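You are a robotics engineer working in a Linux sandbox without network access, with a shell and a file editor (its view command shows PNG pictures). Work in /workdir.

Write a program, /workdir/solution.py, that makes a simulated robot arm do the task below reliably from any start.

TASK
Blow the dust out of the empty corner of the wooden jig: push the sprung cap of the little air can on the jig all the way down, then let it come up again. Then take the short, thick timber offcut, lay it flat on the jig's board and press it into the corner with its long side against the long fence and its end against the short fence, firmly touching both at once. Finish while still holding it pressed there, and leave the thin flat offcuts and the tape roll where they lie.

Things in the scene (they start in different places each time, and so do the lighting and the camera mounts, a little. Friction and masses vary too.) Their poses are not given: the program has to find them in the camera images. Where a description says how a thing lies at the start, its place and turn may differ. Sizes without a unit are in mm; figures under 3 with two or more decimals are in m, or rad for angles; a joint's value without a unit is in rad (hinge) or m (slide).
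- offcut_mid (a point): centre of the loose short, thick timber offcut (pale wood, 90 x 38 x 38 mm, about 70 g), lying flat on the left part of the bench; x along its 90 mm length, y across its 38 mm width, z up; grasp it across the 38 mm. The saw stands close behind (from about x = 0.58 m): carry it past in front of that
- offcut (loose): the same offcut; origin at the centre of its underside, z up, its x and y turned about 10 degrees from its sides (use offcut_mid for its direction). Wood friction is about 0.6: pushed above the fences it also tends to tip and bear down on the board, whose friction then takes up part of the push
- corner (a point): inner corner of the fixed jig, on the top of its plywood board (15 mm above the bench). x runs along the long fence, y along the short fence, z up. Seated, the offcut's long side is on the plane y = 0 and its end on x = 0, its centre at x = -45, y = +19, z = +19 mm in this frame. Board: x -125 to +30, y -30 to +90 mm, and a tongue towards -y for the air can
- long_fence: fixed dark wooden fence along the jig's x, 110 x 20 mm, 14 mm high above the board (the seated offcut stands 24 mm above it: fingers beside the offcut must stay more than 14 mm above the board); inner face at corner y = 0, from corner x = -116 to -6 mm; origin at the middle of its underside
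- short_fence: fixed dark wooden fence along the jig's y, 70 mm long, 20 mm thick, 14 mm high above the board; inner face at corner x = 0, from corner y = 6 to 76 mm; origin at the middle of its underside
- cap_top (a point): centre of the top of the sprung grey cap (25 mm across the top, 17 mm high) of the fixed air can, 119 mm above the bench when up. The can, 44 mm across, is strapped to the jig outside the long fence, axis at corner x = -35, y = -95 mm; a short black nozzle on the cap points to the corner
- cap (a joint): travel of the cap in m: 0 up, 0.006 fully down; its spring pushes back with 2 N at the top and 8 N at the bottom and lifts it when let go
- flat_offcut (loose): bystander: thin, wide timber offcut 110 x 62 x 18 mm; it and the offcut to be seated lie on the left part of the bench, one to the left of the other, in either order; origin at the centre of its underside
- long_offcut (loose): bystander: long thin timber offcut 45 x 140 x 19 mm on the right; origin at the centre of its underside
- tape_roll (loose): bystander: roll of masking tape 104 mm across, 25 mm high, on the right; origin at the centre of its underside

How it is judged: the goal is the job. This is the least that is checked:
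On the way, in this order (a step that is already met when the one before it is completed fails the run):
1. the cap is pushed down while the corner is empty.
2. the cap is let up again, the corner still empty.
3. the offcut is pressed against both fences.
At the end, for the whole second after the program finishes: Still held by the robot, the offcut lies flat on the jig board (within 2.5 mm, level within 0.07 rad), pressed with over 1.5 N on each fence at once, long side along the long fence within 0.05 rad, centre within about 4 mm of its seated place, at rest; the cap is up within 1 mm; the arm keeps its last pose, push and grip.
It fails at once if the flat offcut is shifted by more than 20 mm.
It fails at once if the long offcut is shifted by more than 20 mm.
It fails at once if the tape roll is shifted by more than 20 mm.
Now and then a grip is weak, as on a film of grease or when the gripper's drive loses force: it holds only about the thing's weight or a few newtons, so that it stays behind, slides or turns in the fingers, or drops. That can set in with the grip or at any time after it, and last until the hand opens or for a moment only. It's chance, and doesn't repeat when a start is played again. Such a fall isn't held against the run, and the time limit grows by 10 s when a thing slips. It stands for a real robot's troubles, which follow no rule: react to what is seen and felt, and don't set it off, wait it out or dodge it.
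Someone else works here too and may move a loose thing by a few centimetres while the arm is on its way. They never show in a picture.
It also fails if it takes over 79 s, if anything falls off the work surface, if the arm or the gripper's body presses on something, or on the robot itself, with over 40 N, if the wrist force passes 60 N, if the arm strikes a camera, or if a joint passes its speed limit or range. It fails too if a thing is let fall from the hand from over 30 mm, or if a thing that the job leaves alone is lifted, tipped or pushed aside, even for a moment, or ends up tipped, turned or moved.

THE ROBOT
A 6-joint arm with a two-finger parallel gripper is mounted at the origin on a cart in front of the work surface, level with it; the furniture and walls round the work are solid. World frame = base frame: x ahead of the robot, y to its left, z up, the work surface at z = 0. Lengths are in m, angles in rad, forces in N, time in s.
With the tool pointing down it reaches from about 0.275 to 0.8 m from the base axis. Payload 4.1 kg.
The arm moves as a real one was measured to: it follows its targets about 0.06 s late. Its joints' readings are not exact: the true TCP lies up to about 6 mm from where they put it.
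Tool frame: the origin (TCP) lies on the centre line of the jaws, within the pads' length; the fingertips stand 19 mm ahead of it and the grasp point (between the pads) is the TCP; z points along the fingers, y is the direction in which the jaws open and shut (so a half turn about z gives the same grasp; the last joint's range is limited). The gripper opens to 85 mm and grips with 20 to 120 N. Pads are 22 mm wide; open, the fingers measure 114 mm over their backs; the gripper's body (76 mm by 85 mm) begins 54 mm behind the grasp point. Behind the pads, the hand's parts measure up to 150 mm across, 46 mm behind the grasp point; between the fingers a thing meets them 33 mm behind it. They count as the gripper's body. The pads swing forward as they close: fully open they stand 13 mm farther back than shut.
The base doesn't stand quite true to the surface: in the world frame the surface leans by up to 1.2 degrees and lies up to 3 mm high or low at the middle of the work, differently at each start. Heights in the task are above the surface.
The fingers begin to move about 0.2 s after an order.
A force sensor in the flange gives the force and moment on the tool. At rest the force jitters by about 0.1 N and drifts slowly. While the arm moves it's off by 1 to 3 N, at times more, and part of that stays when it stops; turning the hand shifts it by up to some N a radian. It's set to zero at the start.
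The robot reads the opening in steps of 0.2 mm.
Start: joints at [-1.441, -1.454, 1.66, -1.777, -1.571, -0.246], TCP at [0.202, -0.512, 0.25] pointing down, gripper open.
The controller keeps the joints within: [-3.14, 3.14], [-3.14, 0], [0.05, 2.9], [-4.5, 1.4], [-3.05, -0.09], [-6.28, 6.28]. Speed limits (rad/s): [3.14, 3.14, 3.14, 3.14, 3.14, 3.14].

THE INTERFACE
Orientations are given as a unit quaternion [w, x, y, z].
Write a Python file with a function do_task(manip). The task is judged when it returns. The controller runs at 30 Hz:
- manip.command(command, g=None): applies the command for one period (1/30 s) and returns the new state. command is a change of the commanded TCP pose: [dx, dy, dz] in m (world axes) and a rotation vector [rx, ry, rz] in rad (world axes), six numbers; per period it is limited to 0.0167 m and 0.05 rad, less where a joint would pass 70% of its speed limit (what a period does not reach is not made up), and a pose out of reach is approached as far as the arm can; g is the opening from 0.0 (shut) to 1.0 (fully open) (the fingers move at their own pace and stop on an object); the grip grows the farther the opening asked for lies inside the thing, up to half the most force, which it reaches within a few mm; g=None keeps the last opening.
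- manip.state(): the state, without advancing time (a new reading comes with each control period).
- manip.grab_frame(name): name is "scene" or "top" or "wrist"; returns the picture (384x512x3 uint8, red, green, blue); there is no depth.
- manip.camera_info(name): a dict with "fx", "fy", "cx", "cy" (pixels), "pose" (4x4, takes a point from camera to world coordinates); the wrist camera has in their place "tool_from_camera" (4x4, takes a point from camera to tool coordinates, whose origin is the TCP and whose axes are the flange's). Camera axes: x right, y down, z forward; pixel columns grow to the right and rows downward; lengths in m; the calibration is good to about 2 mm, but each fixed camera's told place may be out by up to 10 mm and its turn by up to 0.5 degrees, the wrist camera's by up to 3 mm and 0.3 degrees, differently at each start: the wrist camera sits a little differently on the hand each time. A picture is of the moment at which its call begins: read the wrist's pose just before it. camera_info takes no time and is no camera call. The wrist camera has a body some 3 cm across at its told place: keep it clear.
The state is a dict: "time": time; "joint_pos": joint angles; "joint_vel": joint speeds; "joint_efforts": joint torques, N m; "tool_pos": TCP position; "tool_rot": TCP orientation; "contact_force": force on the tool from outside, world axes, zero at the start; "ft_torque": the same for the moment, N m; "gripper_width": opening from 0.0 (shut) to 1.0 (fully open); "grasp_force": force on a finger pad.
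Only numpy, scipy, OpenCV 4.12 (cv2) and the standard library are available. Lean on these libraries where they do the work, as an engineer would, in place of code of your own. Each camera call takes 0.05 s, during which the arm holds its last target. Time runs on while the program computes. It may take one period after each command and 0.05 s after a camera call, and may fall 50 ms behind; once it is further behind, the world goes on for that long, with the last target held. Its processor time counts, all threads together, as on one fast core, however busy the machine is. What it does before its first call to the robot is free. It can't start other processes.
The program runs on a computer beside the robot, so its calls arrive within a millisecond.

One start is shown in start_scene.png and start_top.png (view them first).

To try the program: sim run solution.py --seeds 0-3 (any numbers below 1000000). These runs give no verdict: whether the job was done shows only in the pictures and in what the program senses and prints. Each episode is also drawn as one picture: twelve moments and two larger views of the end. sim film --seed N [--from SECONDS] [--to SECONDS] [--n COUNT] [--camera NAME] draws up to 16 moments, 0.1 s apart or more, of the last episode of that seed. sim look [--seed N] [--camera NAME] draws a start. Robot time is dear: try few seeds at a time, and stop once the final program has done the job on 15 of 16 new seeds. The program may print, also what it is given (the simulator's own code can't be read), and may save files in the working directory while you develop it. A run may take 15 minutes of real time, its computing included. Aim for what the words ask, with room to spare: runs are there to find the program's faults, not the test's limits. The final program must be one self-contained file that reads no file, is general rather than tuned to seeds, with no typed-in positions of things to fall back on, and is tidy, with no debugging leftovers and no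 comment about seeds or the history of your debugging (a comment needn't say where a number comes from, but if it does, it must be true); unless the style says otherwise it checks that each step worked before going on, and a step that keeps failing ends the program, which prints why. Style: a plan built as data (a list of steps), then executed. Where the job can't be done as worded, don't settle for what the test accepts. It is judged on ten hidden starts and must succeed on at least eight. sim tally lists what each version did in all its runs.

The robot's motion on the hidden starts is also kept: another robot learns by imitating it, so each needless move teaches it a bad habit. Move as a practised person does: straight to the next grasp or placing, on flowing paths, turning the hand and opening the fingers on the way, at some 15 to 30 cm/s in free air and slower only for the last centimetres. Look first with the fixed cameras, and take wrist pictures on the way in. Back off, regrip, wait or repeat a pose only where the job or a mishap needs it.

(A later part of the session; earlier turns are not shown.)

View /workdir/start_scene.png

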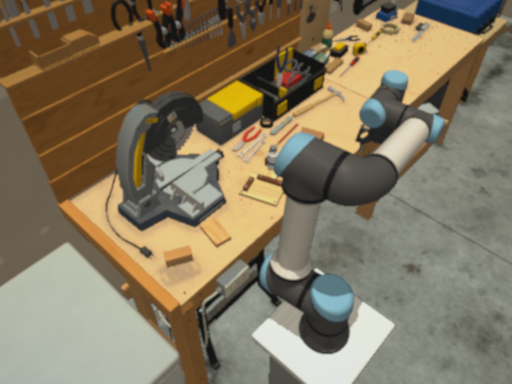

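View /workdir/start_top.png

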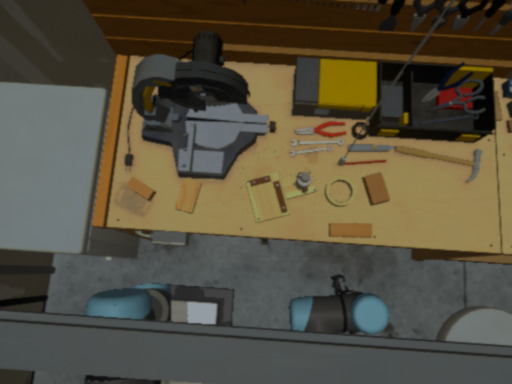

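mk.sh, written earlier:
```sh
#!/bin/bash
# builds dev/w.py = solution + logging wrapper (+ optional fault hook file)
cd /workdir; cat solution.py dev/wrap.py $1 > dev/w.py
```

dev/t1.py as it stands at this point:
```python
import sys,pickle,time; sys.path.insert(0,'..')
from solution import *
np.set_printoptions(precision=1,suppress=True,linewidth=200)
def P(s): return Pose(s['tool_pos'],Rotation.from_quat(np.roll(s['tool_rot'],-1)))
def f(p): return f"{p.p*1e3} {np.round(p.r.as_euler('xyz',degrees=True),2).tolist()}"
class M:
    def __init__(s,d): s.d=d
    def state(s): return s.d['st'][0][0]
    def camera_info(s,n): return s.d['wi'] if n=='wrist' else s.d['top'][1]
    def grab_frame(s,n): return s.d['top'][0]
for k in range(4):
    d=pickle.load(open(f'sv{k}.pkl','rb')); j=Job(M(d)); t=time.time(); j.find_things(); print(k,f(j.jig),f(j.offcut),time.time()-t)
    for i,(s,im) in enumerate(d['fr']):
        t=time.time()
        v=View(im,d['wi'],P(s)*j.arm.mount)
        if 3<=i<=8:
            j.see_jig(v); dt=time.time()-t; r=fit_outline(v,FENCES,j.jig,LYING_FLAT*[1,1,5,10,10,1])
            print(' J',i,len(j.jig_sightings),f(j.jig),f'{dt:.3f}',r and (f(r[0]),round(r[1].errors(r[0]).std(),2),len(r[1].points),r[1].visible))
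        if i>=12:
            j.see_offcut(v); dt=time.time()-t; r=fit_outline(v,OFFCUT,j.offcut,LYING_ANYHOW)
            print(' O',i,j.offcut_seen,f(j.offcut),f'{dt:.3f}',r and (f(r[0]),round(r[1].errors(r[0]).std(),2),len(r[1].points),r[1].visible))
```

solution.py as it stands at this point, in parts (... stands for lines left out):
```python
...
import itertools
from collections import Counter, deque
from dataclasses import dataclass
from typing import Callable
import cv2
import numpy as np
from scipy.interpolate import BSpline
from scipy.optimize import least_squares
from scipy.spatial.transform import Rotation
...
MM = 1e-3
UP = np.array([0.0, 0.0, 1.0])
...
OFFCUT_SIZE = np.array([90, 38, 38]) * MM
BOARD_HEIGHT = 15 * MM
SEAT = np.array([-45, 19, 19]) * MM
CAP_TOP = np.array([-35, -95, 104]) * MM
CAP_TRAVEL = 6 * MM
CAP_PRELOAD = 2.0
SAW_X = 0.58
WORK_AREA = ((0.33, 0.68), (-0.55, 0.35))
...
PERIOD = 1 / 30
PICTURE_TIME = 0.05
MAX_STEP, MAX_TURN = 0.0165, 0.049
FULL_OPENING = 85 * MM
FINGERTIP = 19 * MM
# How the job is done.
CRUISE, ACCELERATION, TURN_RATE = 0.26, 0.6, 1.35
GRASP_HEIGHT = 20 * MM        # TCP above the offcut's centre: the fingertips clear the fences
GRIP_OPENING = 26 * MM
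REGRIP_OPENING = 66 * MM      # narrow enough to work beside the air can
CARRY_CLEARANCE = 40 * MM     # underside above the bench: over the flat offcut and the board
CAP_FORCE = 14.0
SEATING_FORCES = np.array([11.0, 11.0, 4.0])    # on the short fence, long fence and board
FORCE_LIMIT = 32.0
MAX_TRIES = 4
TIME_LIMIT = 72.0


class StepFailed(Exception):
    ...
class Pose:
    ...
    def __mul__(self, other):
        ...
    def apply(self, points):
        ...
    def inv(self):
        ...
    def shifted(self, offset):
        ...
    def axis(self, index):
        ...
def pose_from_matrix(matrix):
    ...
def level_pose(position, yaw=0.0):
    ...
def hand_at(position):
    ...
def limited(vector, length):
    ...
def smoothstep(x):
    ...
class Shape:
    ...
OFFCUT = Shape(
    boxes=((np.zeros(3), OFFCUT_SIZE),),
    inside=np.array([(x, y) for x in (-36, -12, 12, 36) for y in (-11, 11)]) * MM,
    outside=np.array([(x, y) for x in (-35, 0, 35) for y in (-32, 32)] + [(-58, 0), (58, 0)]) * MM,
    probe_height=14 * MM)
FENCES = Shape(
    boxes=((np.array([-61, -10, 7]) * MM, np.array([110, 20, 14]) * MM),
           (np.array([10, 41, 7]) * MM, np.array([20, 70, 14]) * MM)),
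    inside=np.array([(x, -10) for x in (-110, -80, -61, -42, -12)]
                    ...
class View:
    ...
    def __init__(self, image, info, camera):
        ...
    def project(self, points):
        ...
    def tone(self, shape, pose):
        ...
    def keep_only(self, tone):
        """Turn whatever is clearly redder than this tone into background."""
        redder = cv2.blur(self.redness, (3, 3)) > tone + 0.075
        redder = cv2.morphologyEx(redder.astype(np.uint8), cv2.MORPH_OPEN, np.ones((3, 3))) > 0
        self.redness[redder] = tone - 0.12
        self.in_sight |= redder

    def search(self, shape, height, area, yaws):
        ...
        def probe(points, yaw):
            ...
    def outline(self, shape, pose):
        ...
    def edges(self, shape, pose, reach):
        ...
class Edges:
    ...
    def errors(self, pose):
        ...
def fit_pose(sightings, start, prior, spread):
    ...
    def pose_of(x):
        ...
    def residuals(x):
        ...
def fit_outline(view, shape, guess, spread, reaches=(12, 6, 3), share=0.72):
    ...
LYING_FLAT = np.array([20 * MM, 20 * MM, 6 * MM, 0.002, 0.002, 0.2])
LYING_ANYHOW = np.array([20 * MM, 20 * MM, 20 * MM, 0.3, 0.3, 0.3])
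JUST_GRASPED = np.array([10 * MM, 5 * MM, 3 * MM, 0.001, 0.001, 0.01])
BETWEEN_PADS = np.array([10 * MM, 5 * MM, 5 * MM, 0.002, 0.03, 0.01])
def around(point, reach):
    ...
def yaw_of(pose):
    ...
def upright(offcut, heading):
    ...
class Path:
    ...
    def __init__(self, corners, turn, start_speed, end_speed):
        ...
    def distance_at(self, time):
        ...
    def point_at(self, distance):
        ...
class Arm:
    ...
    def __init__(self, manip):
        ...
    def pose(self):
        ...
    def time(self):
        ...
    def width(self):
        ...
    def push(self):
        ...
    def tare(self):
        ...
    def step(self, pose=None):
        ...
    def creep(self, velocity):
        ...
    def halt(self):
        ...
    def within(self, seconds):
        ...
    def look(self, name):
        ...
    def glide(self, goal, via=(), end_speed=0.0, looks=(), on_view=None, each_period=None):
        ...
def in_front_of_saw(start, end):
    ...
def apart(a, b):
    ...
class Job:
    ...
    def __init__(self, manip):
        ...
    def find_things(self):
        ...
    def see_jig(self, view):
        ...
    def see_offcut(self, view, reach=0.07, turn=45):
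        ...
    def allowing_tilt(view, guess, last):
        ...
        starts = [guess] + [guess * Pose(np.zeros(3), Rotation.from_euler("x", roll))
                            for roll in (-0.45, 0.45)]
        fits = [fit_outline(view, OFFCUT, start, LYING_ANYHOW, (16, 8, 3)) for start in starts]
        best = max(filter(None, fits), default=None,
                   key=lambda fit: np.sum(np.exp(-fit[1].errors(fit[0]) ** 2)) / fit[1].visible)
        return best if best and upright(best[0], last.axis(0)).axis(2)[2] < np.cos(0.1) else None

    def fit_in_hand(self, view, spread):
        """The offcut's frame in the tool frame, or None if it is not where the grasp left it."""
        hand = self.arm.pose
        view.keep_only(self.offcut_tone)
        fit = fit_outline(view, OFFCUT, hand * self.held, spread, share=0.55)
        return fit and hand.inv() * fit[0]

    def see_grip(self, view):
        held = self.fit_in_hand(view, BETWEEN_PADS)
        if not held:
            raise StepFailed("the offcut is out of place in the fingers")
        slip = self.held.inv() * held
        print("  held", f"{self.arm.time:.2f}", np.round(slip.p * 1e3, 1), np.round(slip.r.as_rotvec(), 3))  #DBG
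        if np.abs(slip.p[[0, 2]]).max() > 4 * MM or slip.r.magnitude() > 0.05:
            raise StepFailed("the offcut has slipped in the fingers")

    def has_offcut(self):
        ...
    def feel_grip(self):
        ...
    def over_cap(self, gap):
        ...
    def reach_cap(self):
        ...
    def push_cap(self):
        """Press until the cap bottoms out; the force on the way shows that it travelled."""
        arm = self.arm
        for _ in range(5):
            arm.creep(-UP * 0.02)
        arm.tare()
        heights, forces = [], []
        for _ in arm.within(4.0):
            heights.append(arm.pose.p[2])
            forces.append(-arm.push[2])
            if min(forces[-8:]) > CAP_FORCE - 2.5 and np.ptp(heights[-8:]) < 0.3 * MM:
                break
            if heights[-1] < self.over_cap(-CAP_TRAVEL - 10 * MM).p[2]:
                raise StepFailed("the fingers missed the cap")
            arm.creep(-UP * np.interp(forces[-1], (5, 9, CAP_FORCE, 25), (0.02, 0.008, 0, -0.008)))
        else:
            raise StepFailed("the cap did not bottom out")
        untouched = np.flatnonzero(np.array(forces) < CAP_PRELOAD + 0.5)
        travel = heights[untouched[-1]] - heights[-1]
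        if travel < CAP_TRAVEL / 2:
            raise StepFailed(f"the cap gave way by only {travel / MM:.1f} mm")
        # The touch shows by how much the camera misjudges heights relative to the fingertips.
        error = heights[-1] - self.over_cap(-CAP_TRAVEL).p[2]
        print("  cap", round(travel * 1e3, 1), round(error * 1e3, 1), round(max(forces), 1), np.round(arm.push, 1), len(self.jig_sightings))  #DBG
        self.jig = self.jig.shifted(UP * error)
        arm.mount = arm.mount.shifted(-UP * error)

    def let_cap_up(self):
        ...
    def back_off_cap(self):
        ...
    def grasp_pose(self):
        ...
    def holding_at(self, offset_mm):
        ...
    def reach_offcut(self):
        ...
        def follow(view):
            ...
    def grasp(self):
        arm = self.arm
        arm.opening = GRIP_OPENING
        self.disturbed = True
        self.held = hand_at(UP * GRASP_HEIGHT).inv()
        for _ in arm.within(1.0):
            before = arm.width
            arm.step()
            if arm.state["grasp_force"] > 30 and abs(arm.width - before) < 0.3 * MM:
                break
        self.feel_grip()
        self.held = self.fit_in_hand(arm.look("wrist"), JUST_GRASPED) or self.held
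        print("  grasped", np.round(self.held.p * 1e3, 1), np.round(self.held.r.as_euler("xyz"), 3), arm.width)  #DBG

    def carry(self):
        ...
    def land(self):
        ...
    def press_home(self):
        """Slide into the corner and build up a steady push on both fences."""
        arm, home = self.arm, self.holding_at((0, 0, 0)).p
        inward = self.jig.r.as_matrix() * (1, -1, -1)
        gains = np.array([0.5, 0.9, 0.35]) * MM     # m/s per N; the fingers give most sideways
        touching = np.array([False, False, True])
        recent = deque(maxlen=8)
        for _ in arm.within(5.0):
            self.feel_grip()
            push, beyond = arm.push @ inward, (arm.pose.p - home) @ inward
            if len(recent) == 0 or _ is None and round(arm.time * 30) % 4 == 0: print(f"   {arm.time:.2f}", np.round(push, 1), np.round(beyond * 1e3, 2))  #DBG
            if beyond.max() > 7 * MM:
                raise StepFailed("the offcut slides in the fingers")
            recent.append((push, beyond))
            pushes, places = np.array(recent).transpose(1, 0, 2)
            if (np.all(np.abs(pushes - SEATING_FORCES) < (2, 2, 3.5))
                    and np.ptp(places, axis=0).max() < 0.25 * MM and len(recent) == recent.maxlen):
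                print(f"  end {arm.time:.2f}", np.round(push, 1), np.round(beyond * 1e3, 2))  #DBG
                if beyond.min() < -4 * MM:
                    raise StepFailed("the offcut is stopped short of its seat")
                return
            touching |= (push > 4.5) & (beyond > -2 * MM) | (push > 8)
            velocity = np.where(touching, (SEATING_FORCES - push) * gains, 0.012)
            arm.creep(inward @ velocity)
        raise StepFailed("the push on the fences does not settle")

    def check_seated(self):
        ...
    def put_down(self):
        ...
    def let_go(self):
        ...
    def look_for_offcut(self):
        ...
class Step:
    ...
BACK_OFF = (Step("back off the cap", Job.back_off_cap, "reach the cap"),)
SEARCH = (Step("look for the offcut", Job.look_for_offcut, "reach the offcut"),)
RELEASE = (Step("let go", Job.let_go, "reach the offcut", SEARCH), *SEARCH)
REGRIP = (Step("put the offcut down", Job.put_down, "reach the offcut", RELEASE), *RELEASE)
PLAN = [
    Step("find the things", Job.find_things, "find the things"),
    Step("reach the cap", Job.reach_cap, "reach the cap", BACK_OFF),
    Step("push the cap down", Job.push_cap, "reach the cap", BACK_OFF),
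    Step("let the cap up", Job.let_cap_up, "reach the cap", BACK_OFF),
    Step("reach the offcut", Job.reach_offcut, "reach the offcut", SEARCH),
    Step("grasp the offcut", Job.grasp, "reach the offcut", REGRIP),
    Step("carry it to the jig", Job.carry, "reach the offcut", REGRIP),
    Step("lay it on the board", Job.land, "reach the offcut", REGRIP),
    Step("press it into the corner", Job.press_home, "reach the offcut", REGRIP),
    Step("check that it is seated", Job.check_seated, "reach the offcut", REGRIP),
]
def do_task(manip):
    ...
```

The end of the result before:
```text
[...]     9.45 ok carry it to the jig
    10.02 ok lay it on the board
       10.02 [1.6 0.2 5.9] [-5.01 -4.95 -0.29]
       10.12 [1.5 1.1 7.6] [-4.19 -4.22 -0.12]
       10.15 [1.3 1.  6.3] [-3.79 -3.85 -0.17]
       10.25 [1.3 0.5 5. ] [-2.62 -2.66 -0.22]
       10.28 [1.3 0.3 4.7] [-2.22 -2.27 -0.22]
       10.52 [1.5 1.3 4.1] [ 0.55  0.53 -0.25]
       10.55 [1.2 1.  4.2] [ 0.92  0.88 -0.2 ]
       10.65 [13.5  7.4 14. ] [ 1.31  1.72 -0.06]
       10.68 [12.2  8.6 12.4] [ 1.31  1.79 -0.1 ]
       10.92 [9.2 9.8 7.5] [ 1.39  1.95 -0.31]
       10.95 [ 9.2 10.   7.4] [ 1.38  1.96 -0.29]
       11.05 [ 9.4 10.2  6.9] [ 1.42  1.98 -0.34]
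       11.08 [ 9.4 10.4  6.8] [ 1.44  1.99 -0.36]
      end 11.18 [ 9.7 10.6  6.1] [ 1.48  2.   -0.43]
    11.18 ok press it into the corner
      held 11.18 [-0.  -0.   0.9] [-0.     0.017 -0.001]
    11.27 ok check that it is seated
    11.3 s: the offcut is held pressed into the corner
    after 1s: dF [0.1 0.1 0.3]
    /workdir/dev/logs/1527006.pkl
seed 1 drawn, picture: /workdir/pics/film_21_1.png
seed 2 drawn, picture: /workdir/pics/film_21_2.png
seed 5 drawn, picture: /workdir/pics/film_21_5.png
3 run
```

```bash
cd /workdir/dev; cat > t4.py <<'E'
exec(open('t1.py').read().split('for k in range(4)')[0])
out=[]
for fn,i,hp in (('1527753',10,(.9,-1.5,20.6)),('1527753',13,(.9,-1.5,20.6)),('1527232',10,(.4,.9,20)),('1527006',10,(-.1,1.3,20.8))):
    d=pickle.load(open(f'logs/{fn}.pkl','rb')); wi=d['info']['wrist']; mt=pose_from_matrix(wi['tool_from_camera'])
    n,s,im=d['fr'][min(i+1,len(d['fr'])-1)]; v=View(im,wi,P(s)*mt); g=P(s)*hand_at(np.array(hp)*MM); t=v.tone(OFFCUT,g); v.keep_only(t); print(s['time'],t)
    for r in (12,6,3):
        e=v.edges(OFFCUT,g,r); g=fit_pose([e],g,g,BETWEEN_PADS)
    pts,px,n=v.outline(OFFCUT,g); print(len(px),e.visible,len(e.points),(abs(e.errors(g))<1.3).sum())
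    x0,y0=200,120; S=3
    cs=[]
    for I in (im[:,:,::-1],cv2.cvtColor(np.clip(v.redness*500,0,255).astype(np.uint8),cv2.COLOR_GRAY2BGR)):
        c=cv2.resize(I[y0:y0+240,x0:x0+165],None,fx=S,fy=S,interpolation=cv2.INTER_NEAREST)
        for p in px: cv2.circle(c,tuple(((p-(x0,y0)+.5)*S).astype(int)),2,(0,255,0),-1)
        for p in e.pixels: cv2.circle(c,tuple(((p-(x0,y0)+.5)*S).astype(int)),2,(255,0,0),-1)
        cs.append(c)
    out.append(np.vstack(cs))
cv2.imwrite('a.png',np.hstack(out))
E
python3 t4.py
```

View /workdir/dev/a.png

```text
12.4833 0.3399759
80 54 53 30
15.7 0.34363762
80 54 46 37
11.85 0.31702733
80 49 56 47
11.1833 0.3190909
80 46 54 50
```

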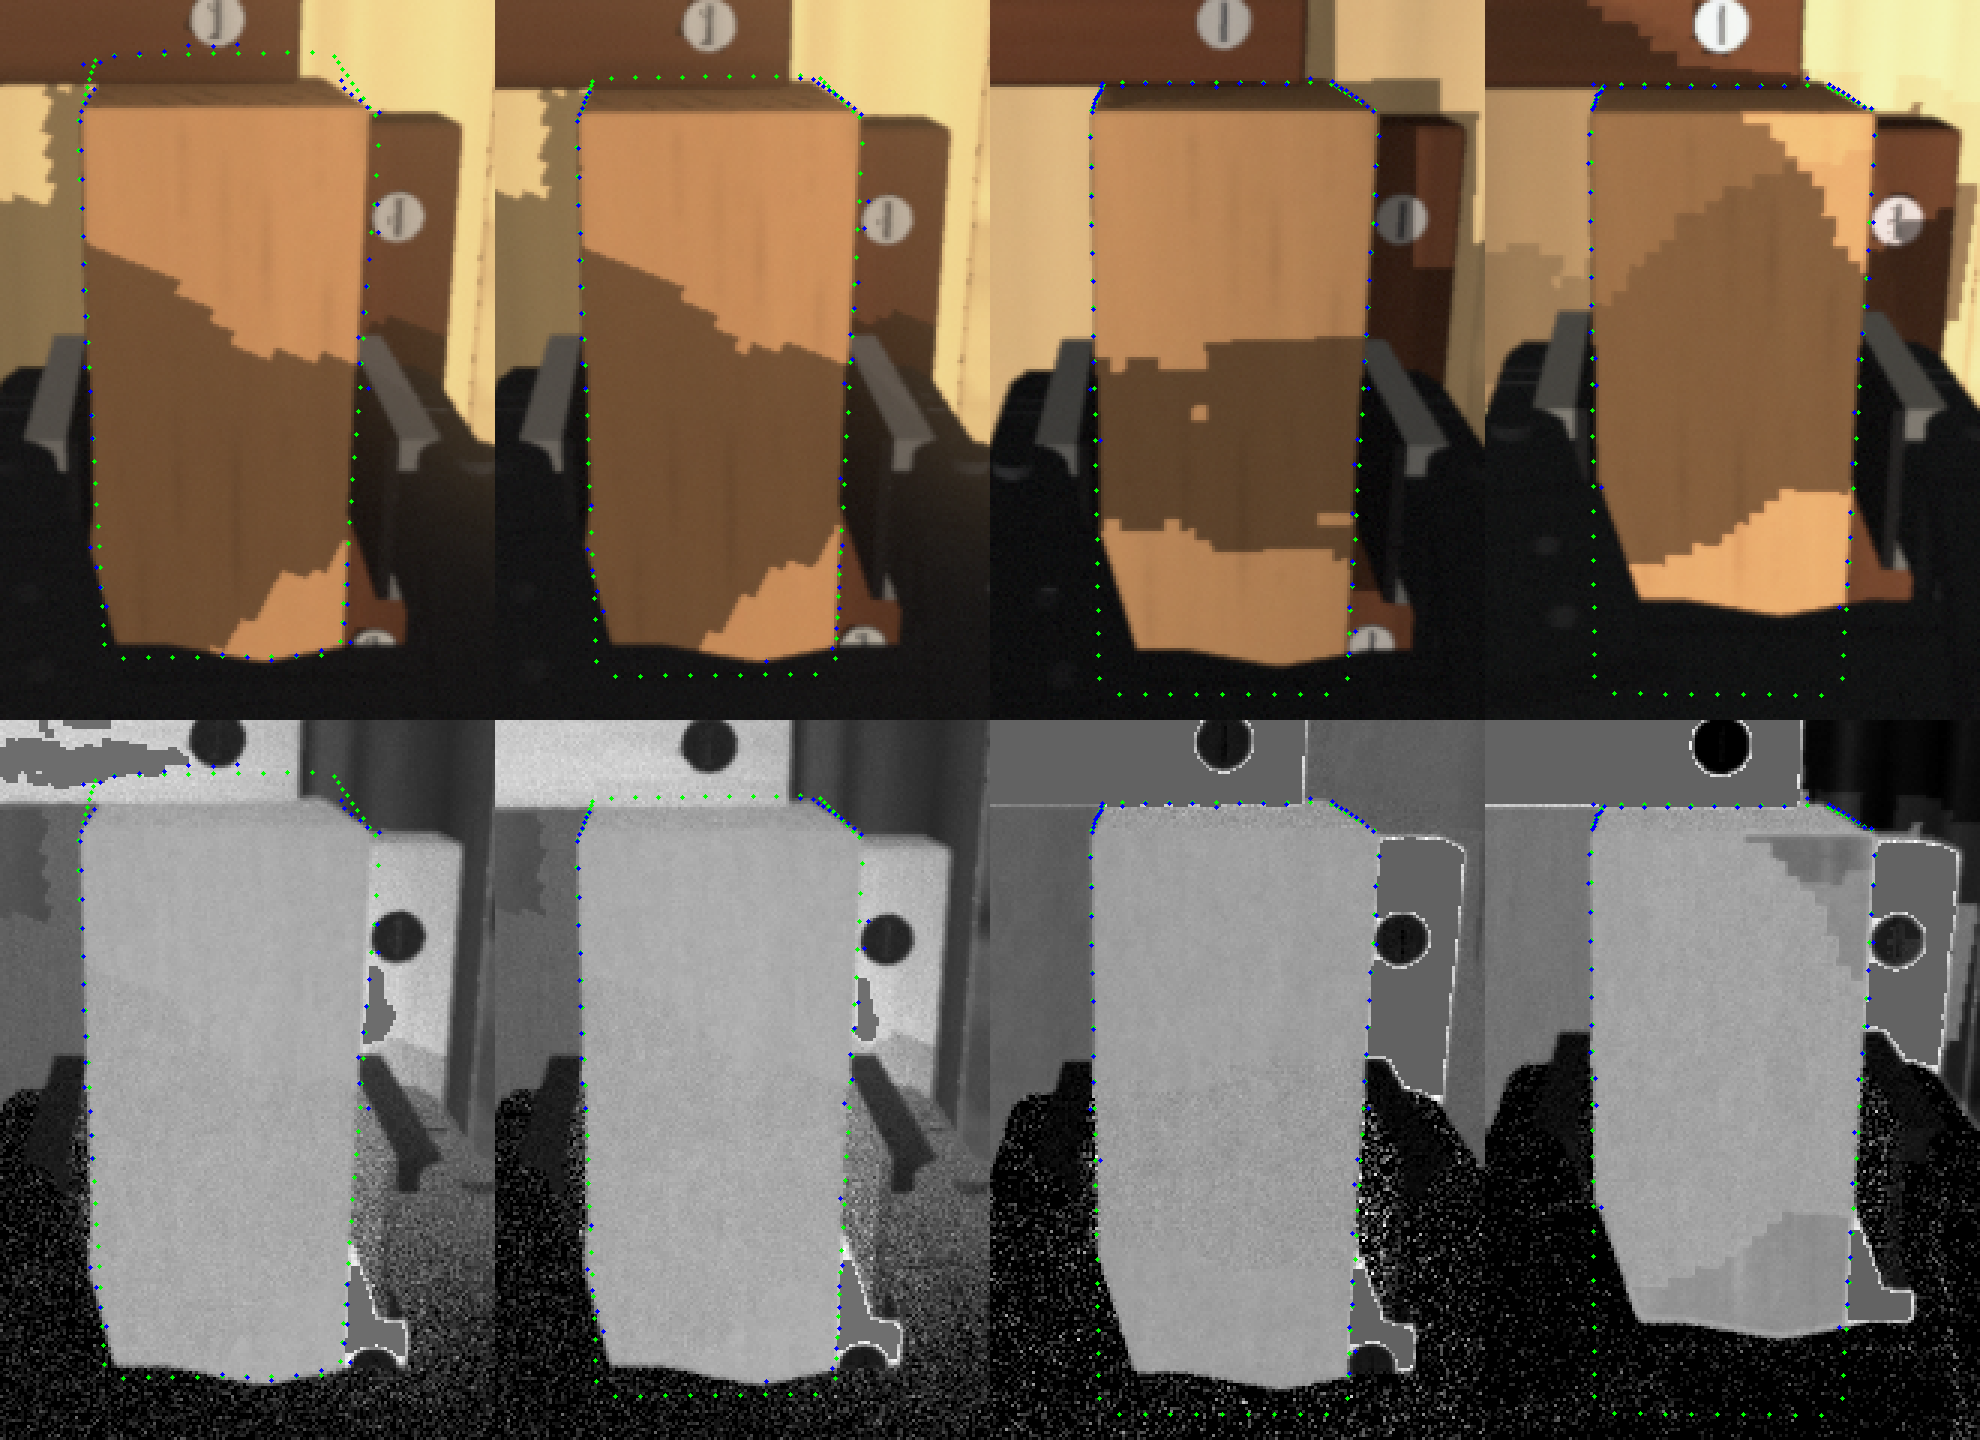

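```bash
cd /workdir; python3 - <<'E'
s=open('solution.py').read()
def rep(a,b):
    global s
    assert a in s,a
    s=s.replace(a,b)
rep("tone + 0.075","tone + 0.045")
rep("def fit_in_hand(self, view, spread):","def fit_in_hand(self, view, spread, reaches):")
rep("spread, share=0.55)","spread, reaches, share=0.5)")
rep("self.fit_in_hand(view, BETWEEN_PADS)","self.fit_in_hand(view, BETWEEN_PADS, (6, 3))")
rep('JUST_GRASPED) or','JUST_GRASPED, (12, 6, 3)) or')
rep("[11.0, 11.0, 4.0]","[13.0, 13.0, 4.0]")
rep("[0.5, 0.9, 0.35]","[0.5, 0.8, 0.5]")
rep("(5, 9, CAP_FORCE, 25), (0.02, 0.008, 0, -0.008)","(4, 7, CAP_FORCE, 25), (0.02, 0.008, 0, -0.008)")
rep('''            if len(recent) == 0 or _ is None and round(arm.time * 30) % 4 == 0: print(f"   {arm.time:.2f}", np.round(push, 1), np.round(beyond * 1e3, 2))  #DBG\n''','')
open('solution.py','w').write(s)
E
cd dev; sed -i 's/for r in (12,6,3)/for r in (6,3)/' t4.py; python3 t4.py; cd ..; dev/mk.sh; sim run dev/w.py --seeds 6-11 | grep -v " ok "
```

```text
12.4833 0.3399759
80 50 55 50
15.7 0.34363762
80 51 52 44
11.85 0.31702733
80 49 56 49
11.1833 0.3190909
80 46 50 40
seed 6: ran (13.28 s)
  peaks (forces smoothed over 0.04 s; joint_speed as a share of its limit): {'wrist_N': 21.85, 'joint_speed': 0.53}
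  printed:
      cap 5.7 -1.3 14.2 [  6.2  -4.8 -13.9] 3
      follow [5.6 4.2 2.5]
      see 5.43 True True [453.6 -35.4  23.3] [-0.001  0.    -0.381]
      see 5.85 True True [454.3 -35.5  22.6] [ 0.    -0.    -0.377]
      see 6.10 True True [454.8 -35.7  23. ] [ 0.    -0.    -0.379]
      grasped [ 0.6  1.5 21. ] [ 3.142 -0.    -0.004] 0.03650322014051522
      held 7.63 [-0.   0.   0.3] [-0.     0.006 -0.001]
      held 8.22 [-0.   0.1  0.2] [-0.     0.005 -0.002]
      held 8.67 [-0.   0.1  0.2] [-0.     0.007 -0.001]
      end 10.85 [11.9 12.2  5.6] [2.54 2.66 0.29]
      held 10.85 [-0.4  0.4  1. ] [-0.     0.042 -0.002]
    10.9 s: the offcut is held pressed into the corner
    after 1s: dF [-0.1 -0.1  0.1]
    /workdir/dev/logs/1535461.pkl
seed 7: ran (13.85 s)
  peaks (forces smoothed over 0.04 s; joint_speed as a share of its limit): {'wrist_N': 18.45, 'joint_speed': 0.28}
  printed:
      cap 6.4 -1.1 15.3 [  4.8  -4.9 -13.8] 3
      follow [5.4 4.4 3.1]
      see 5.60 True True [488.1 146.8  24.4] [0.001 0.    0.464]
      see 5.98 True True [489.1 146.   25.3] [ 0.    -0.     0.464]
      see 6.23 True True [489.8 146.   25.4] [ 0.    -0.001  0.462]
      grasped [ 0.6 -0.5 19.8] [-3.142  0.    -0.   ] 0.03650322014051522
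      held 7.77 [-0.1 -0.1 -0.3] [ 0.    -0.019  0.003]
      held 8.68 [-0.1 -0.1 -0.3] [ 0.    -0.017  0.003]
      held 9.10 [ 0.1 -0.1 -0.3] [-0.    -0.013  0.001]
      end 11.42 [12.1 12.8  4.7] [2.78 1.93 0.  ]
      held 11.42 [-0.5  0.3  0.5] [-0.     0.03  -0.009]
    11.5 s: the offcut is held pressed into the corner
    after 1s: dF [-0.2 -0.   0.2]
    /workdir/dev/logs/1535463.pkl
seed 8: ran (22.05 s)
  peaks (forces smoothed over 0.04 s; joint_speed as a share of its limit): {'wrist_N': 20.27, 'joint_speed': 0.51}; upsets: ['offcut was moved 16 mm at 5.5 s']
  printed:
      cap 6.2 1.7 13.8 [  5.7  -5.3 -13.8] 3
      follow [5.6 4.4 3.5]
      see 5.73 True False [438. -52.  19.] [ 0.     0.    -0.524]
      see 6.15 True True [448.3 -26.4  23.2] [ 0.     0.    -0.496]
      see 6.47 True True [447.1 -24.8  19.8] [-0.    -0.    -0.493]
      grasped [ 0.4 -0.6 20.3] [ 3.141e+00 -0.000e+00  1.000e-03] 0.03650322014051522
      held 8.27 [0.1 0.  0.4] [-0.    -0.003 -0.001]
      held 9.08 [ 0.  -0.1 -0.1] [-0.    -0.005  0.001]
      held 9.53 [0.1 0.  0.3] [-0.    -0.003  0.001]
    11.6 s: could not press it into the corner: the offcut slides in the fingers
      letgo None
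      see 12.97 True True [ 528.6 -322.4   34.6] [-0.    0.    0.35]
      see 13.05 True True [ 528.5 -322.6   34.7] [-0.     0.     0.349]
      see 13.17 True True [ 528.2 -322.6   34. ] [-0.    0.    0.35]
      see 13.48 True True [ 528.8 -322.6   34.2] [-0.    0.    0.35]
      grasped [ 0.7 -0.7 18.9] [ 3.141e+00 -0.000e+00  2.000e-03] 0.03650322014051522
    16.4 s: could not press it into the corner: the offcut slides in the fingers
      letgo [-7.  -1.9  2.3]
      grasped [ 0.  -0.7 20. ] [ 3.141e+00 -0.000e+00 -1.000e-03] 0.03634098360655738
      end 19.62 [12.3 12.2  6.2] [ 0.46  1.61 -1.37]
      held 19.62 [-0.2  0.3  0.8] [-0.     0.029 -0.004]
    19.7 s: the offcut is held pressed into the corner
    after 1s: dF [-0.1 -0.4 -0. ]
    /workdir/dev/logs/1539858.pkl
seed 9: ran (15.62 s)
  peaks (forces smoothed over 0.04 s; joint_speed as a share of its limit): {'wrist_N': 20.35, 'joint_speed': 0.3}; upsets: ['offcut was moved 22 mm at 7.3 s']
  printed:
    2.7 s: could not reach the cap: the wrist camera has not seen the fences
      cap 5.8 3.0 13.8 [  5.9  -3.7 -13.8] 4
      follow [5.8 5.2 3.9]
      see 7.57 True True [459.2  58.5  18.7] [0.001 0.    0.805]
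      see 7.95 True True [459.6  57.   17.8] [0.    0.    0.812]
      see 8.20 True True [460.2  56.8  18.7] [-0.   -0.    0.81]
      grasped [-0.2  1.7 19.8] [ 3.142 -0.    -0.   ] 0.03634098360655738
      held 9.73 [0.  0.1 0.2] [-0.     0.006 -0.001]
      held 10.72 [ 0.   0.1 -0.1] [-0.     0.003 -0.001]
      held 11.17 [ 0.  -0.  -0.2] [-0.    -0.003  0.001]
      end 13.18 [11.9 12.   5.9] [ 2.43  2.49 -1.97]
      held 13.18 [-0.2  0.3  0.8] [ 0.     0.008 -0.004]
    13.3 s: the offcut is held pressed into the corner
    after 1s: dF [0.1 0.  0.1]
    /workdir/dev/logs/1536823.pkl
seed 10: ran (14.38 s)
  peaks (forces smoothed over 0.04 s; joint_speed as a share of its limit): {'wrist_N': 18.67, 'joint_speed': 0.29}
  printed:
      cap 5.8 1.4 13.9 [  6.4  -5.2 -13.9] 3
      follow [5.3 4.6 3.4]
      see 5.83 True True [481.  132.1  22. ] [0.001 0.    0.674]
      see 6.18 True True [481.9 131.1  22.5] [ 0.    -0.     0.678]
      see 6.43 True True [482.5 130.9  22.8] [ 0.    -0.     0.677]
      grasped [ 0.3 -1.3 20.9] [-3.141  0.    -0.004] 0.03650322014051522
      held 7.97 [0.1 0.  0.2] [ 0.    -0.002 -0.001]
      held 9.18 [ 0.  0. -0.] [ 0.    -0.009 -0.   ]
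      held 9.63 [0.1 0.  0.1] [ 0.    -0.005 -0.001]
      end 11.95 [12.3 12.4  5.4] [1.95 2.88 1.02]
      held 11.95 [-0.3  0.2 -0.1] [-0.     0.026 -0.001]
    12.0 s: the offcut is held pressed into the corner
    after 1s: dF [-0.3 -0.   0.1]
    /workdir/dev/logs/1537820.pkl
seed 11: ran (13.08 s)
  peaks (forces smoothed over 0.04 s; joint_speed as a share of its limit): {'wrist_N': 18.4, 'joint_speed': 0.55}
  printed:
      cap 5.0 7.5 14.3 [  4.9  -5.3 -13.9] 3
      follow [4.8 3.7 2.4]
      see 5.03 True True [427.3  12.4  16.7] [-0.    -0.    -1.034]
      see 5.42 True True [428.6   9.9  16.2] [ 0.    -0.    -1.031]
      see 5.67 True True [429.4   8.4  17.5] [-0.    -0.    -1.033]
      grasped [ 0.8  1.4 19.1] [ 3.142  0.    -0.   ] 0.03634098360655738
      held 7.20 [-0.1 -0.  -0.1] [-0.    -0.019  0.002]
      held 8.12 [-0.1 -0.  -0.1] [-0.    -0.019  0.002]
      held 8.57 [-0.1 -0.  -0.2] [-0.    -0.017  0.002]
      end 10.65 [12.5 12.2  5.1] [ 0.83  3.54 -3.67]
      held 10.65 [-0.4  0.1 -0.2] [-0.    -0.005  0.001]
    10.7 s: the offcut is held pressed into the corner
    after 1s: dF [-0.2  0.1 -0. ]
    /workdir/dev/logs/1537861.pkl
seed 6 drawn, picture: /workdir/pics/film_27_6.png
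seed 7 drawn, picture: /workdir/pics/film_27_7.png
seed 8 drawn, picture: /workdir/pics/film_27_8.png
seed 9 drawn, picture: /workdir/pics/film_27_9.png
seed 10 drawn, picture: /workdir/pics/film_27_10.png
seed 11 drawn, picture: /workdir/pics/film_27_11.png
6 run
```

```bash
cd /workdir/dev; cat > t5.py <<'E'
exec(open('t1.py').read().split('for k in range(4)')[0])
d=pickle.load(open('logs/1539858.pkl','rb'))
R=Rotation.from_euler('z',0.36).as_matrix()
for lo,hi in((10.3,11.8),(15.0,16.5),(18.5,19.7)):
    S=[s for s,c,g in d['st'] if lo<s['time']<hi]
    for s in S[::2]: print(f"{s['time']:.2f}",(s['tool_pos']-S[0]['tool_pos'])@R*1e3,-(s['contact_force']-S[0]['contact_force'])@R,round(s['grasp_force']),round(s['gripper_width']*85,1))
    print()
d=pickle.load(open('logs/1535461.pkl','rb')); a,b=d['fr'][10][2],d['fr'][11][2]
big=lambda im:cv2.resize(im[120:360,190:360,::-1],None,fx=3,fy=3,interpolation=cv2.INTER_CUBIC)
ga,gb=big(a)[...,1],big(b)[...,1]
d=pickle.load(open('logs/1536823.pkl','rb'))
top=np.hstack([big(a),big(b),np.dstack([ga,ga,gb])])
bot=np.hstack([d['fr'][i][2][:,:510,::-1] for i in (1,2,3)])
cv2.imwrite('a.png',np.vstack([top,bot]))
E
python3 t5.py
```

View /workdir/dev/a.png

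```text
10.32 [0. 0. 0.] [0. 0. 0.] 19 37.3
10.38 [ 0.   0.  -0.8] [ 0.2 -0.2 -0.1] 19 37.3
10.45 [-0.  -0.  -1.6] [ 0.3 -0.1 -1.1] 19 37.3
10.52 [ 0.1 -0.  -2.3] [ 0.3 -0.7 -3. ] 20 37.3
10.58 [ 0.4 -0.3 -2.8] [ 0.8 -0.9 -2.6] 19 37.5
10.65 [ 1.1 -1.1 -2.9] [ 0.7 -0.7 -2.9] 19 37.5
10.72 [ 1.9 -1.9 -2.9] [ 0.8 -0.4 -2.7] 19 37.5
10.78 [ 2.6 -2.7 -2.9] [ 0.4 -0.5 -2.4] 19 37.5
10.85 [ 3.4 -3.5 -3. ] [ 1.  -0.5 -2.5] 19 37.5
10.92 [ 4.2 -4.4 -3. ] [ 1.  -0.6 -2.5] 19 37.5
10.98 [ 5.  -5.2 -3.1] [ 1.  -0.9 -2.5] 19 37.5
11.05 [ 5.8 -6.  -3.2] [ 1.8 -0.9 -1.6] 19 37.5
11.12 [ 6.5 -6.7 -3.4] [ 1.4 -4.2 -1.7] 19 37.5
11.18 [ 7.3 -6.9 -3.7] [ 1.6 -8.7 -1.8] 19 37.5
11.25 [ 8.2 -7.  -4. ] [ 1.4 -9.9 -1.5] 19 37.5
11.32 [ 9.  -7.1 -4.2] [  1.5 -10.3  -1.4] 19 37.5
11.38 [ 9.8 -7.2 -4.4] [  1.5 -10.7  -1.2] 19 37.5
11.45 [10.6 -7.2 -4.5] [  1.6 -12.1  -0.9] 19 37.5
11.52 [11.4 -7.3 -4.7] [  1.5 -11.9  -1. ] 19 37.5
11.58 [12.2 -7.3 -4.8] [  1.3 -12.   -1.2] 19 37.5
11.65 [12.4 -7.3 -4.7] [  8.6 -17.   -8.3] 60 36.7
11.72 [12.4 -7.3 -4.7] [  8.4 -16.7  -8.1] 60 36.7
11.78 [12.4 -7.3 -4.7] [  7.9 -16.5  -8. ] 60 36.7

15.02 [0. 0. 0.] [0. 0. 0.] 63 36.5
15.08 [ 0.  0. -1.] [-0.2  0.2 -0.2] 30 37.2
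15.15 [ 0.   0.  -1.8] [-0.5  0.  -0.2] 25 37.3
15.22 [ 0.   0.  -2.6] [-0.2 -0.5  0. ] 23 37.3
15.28 [-0.   0.  -3.4] [-0.8 -0.3 -0.1] 23 37.3
15.35 [ 0.   0.  -4.2] [-0.3 -0.7 -0.1] 23 37.3
15.42 [ 0.1 -0.1 -4.8] [-0.  -1.2 -2.7] 23 37.3
15.48 [ 0.7 -0.6 -5. ] [ 0.3 -1.1 -2.5] 23 37.3
15.55 [ 1.5 -1.5 -5.1] [ 0.1 -1.1 -2.7] 23 37.3
15.62 [ 2.2 -2.4 -5.1] [ 0.3 -0.9 -2.9] 23 37.3
15.68 [ 3.  -3.2 -5.1] [ 0.2 -1.1 -2.5] 23 37.3
15.75 [ 3.8 -4.  -5.1] [ 0.3 -0.6 -2.7] 23 37.3
15.82 [ 4.6 -4.8 -5.1] [ 0.5 -0.7 -3. ] 23 37.3
15.88 [ 5.4 -5.6 -5.2] [ 0.3 -0.4 -2.9] 23 37.3
15.95 [ 6.1 -6.3 -5.3] [ 1.5 -1.4 -1.7] 23 37.3
16.02 [ 6.9 -6.7 -5.6] [ 1.  -7.5 -1.6] 24 37.3
16.08 [ 7.7 -6.8 -5.9] [ 1.5 -8.8 -1.2] 24 37.3
16.15 [ 8.5 -6.9 -6.1] [  1.7 -10.1  -1.1] 24 37.3
16.22 [ 9.3 -7.  -6.3] [  1.9 -10.9  -1.3] 24 37.3
16.28 [10.2 -7.  -6.4] [  1.8 -11.6  -1.2] 24 37.3
16.35 [11.  -7.  -6.6] [  1.5 -12.1  -1.1] 23 37.3
16.42 [11.8 -7.1 -6.6] [  1.6 -12.6  -0.9] 23 37.3
16.48 [12.5 -7.1 -6.7] [  1.3 -12.7  -1. ] 23 37.3

18.52 [0. 0. 0.] [0. 0. 0.] 62 36.3
18.58 [ 0.  -0.  -0.7] [ 0.  -0.6 -5. ] 63 36.3
18.65 [ 0.4 -0.5 -0.7] [ 1.4 -1.6 -8.4] 63 36.3
18.72 [ 1.1 -1.2 -0.7] [ 0.9 -0.8 -4.5] 63 36.3
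18.78 [ 1.8 -2.1 -0.7] [ 0.8 -0.9 -4.2] 63 36.3
18.85 [ 2.6 -2.9 -0.7] [ 1.1 -1.2 -4.4] 63 36.3
18.92 [ 3.4 -3.7 -0.7] [ 1.  -1.2 -3.8] 63 36.3
18.98 [ 4.2 -4.5 -0.7] [ 1.  -1.1 -4.2] 63 36.3
19.05 [ 5.  -5.3 -0.7] [ 1.2 -1.  -3.8] 63 36.3
19.12 [ 5.3 -6.1 -0.7] [10.1 -4.2 -8.9] 64 36.3
19.18 [ 5.3 -6.5 -0.7] [ 12.8 -12.  -13. ] 64 36.3
19.25 [ 5.3 -6.5 -0.6] [ 11.5 -10.5  -8.3] 64 36.3
19.32 [ 5.3 -6.6 -0.5] [ 11.1 -10.1  -6.7] 63 36.3
19.38 [ 5.3 -6.7 -0.5] [ 11.3 -11.4  -7.2] 63 36.3
19.45 [ 5.4 -6.7 -0.5] [ 11.6 -11.4  -6.9] 63 36.3
19.52 [ 5.4 -6.7 -0.4] [ 11.4 -11.9  -6.2] 63 36.3
19.58 [ 5.4 -6.8 -0.4] [ 11.9 -11.9  -5.7] 63 36.3
```

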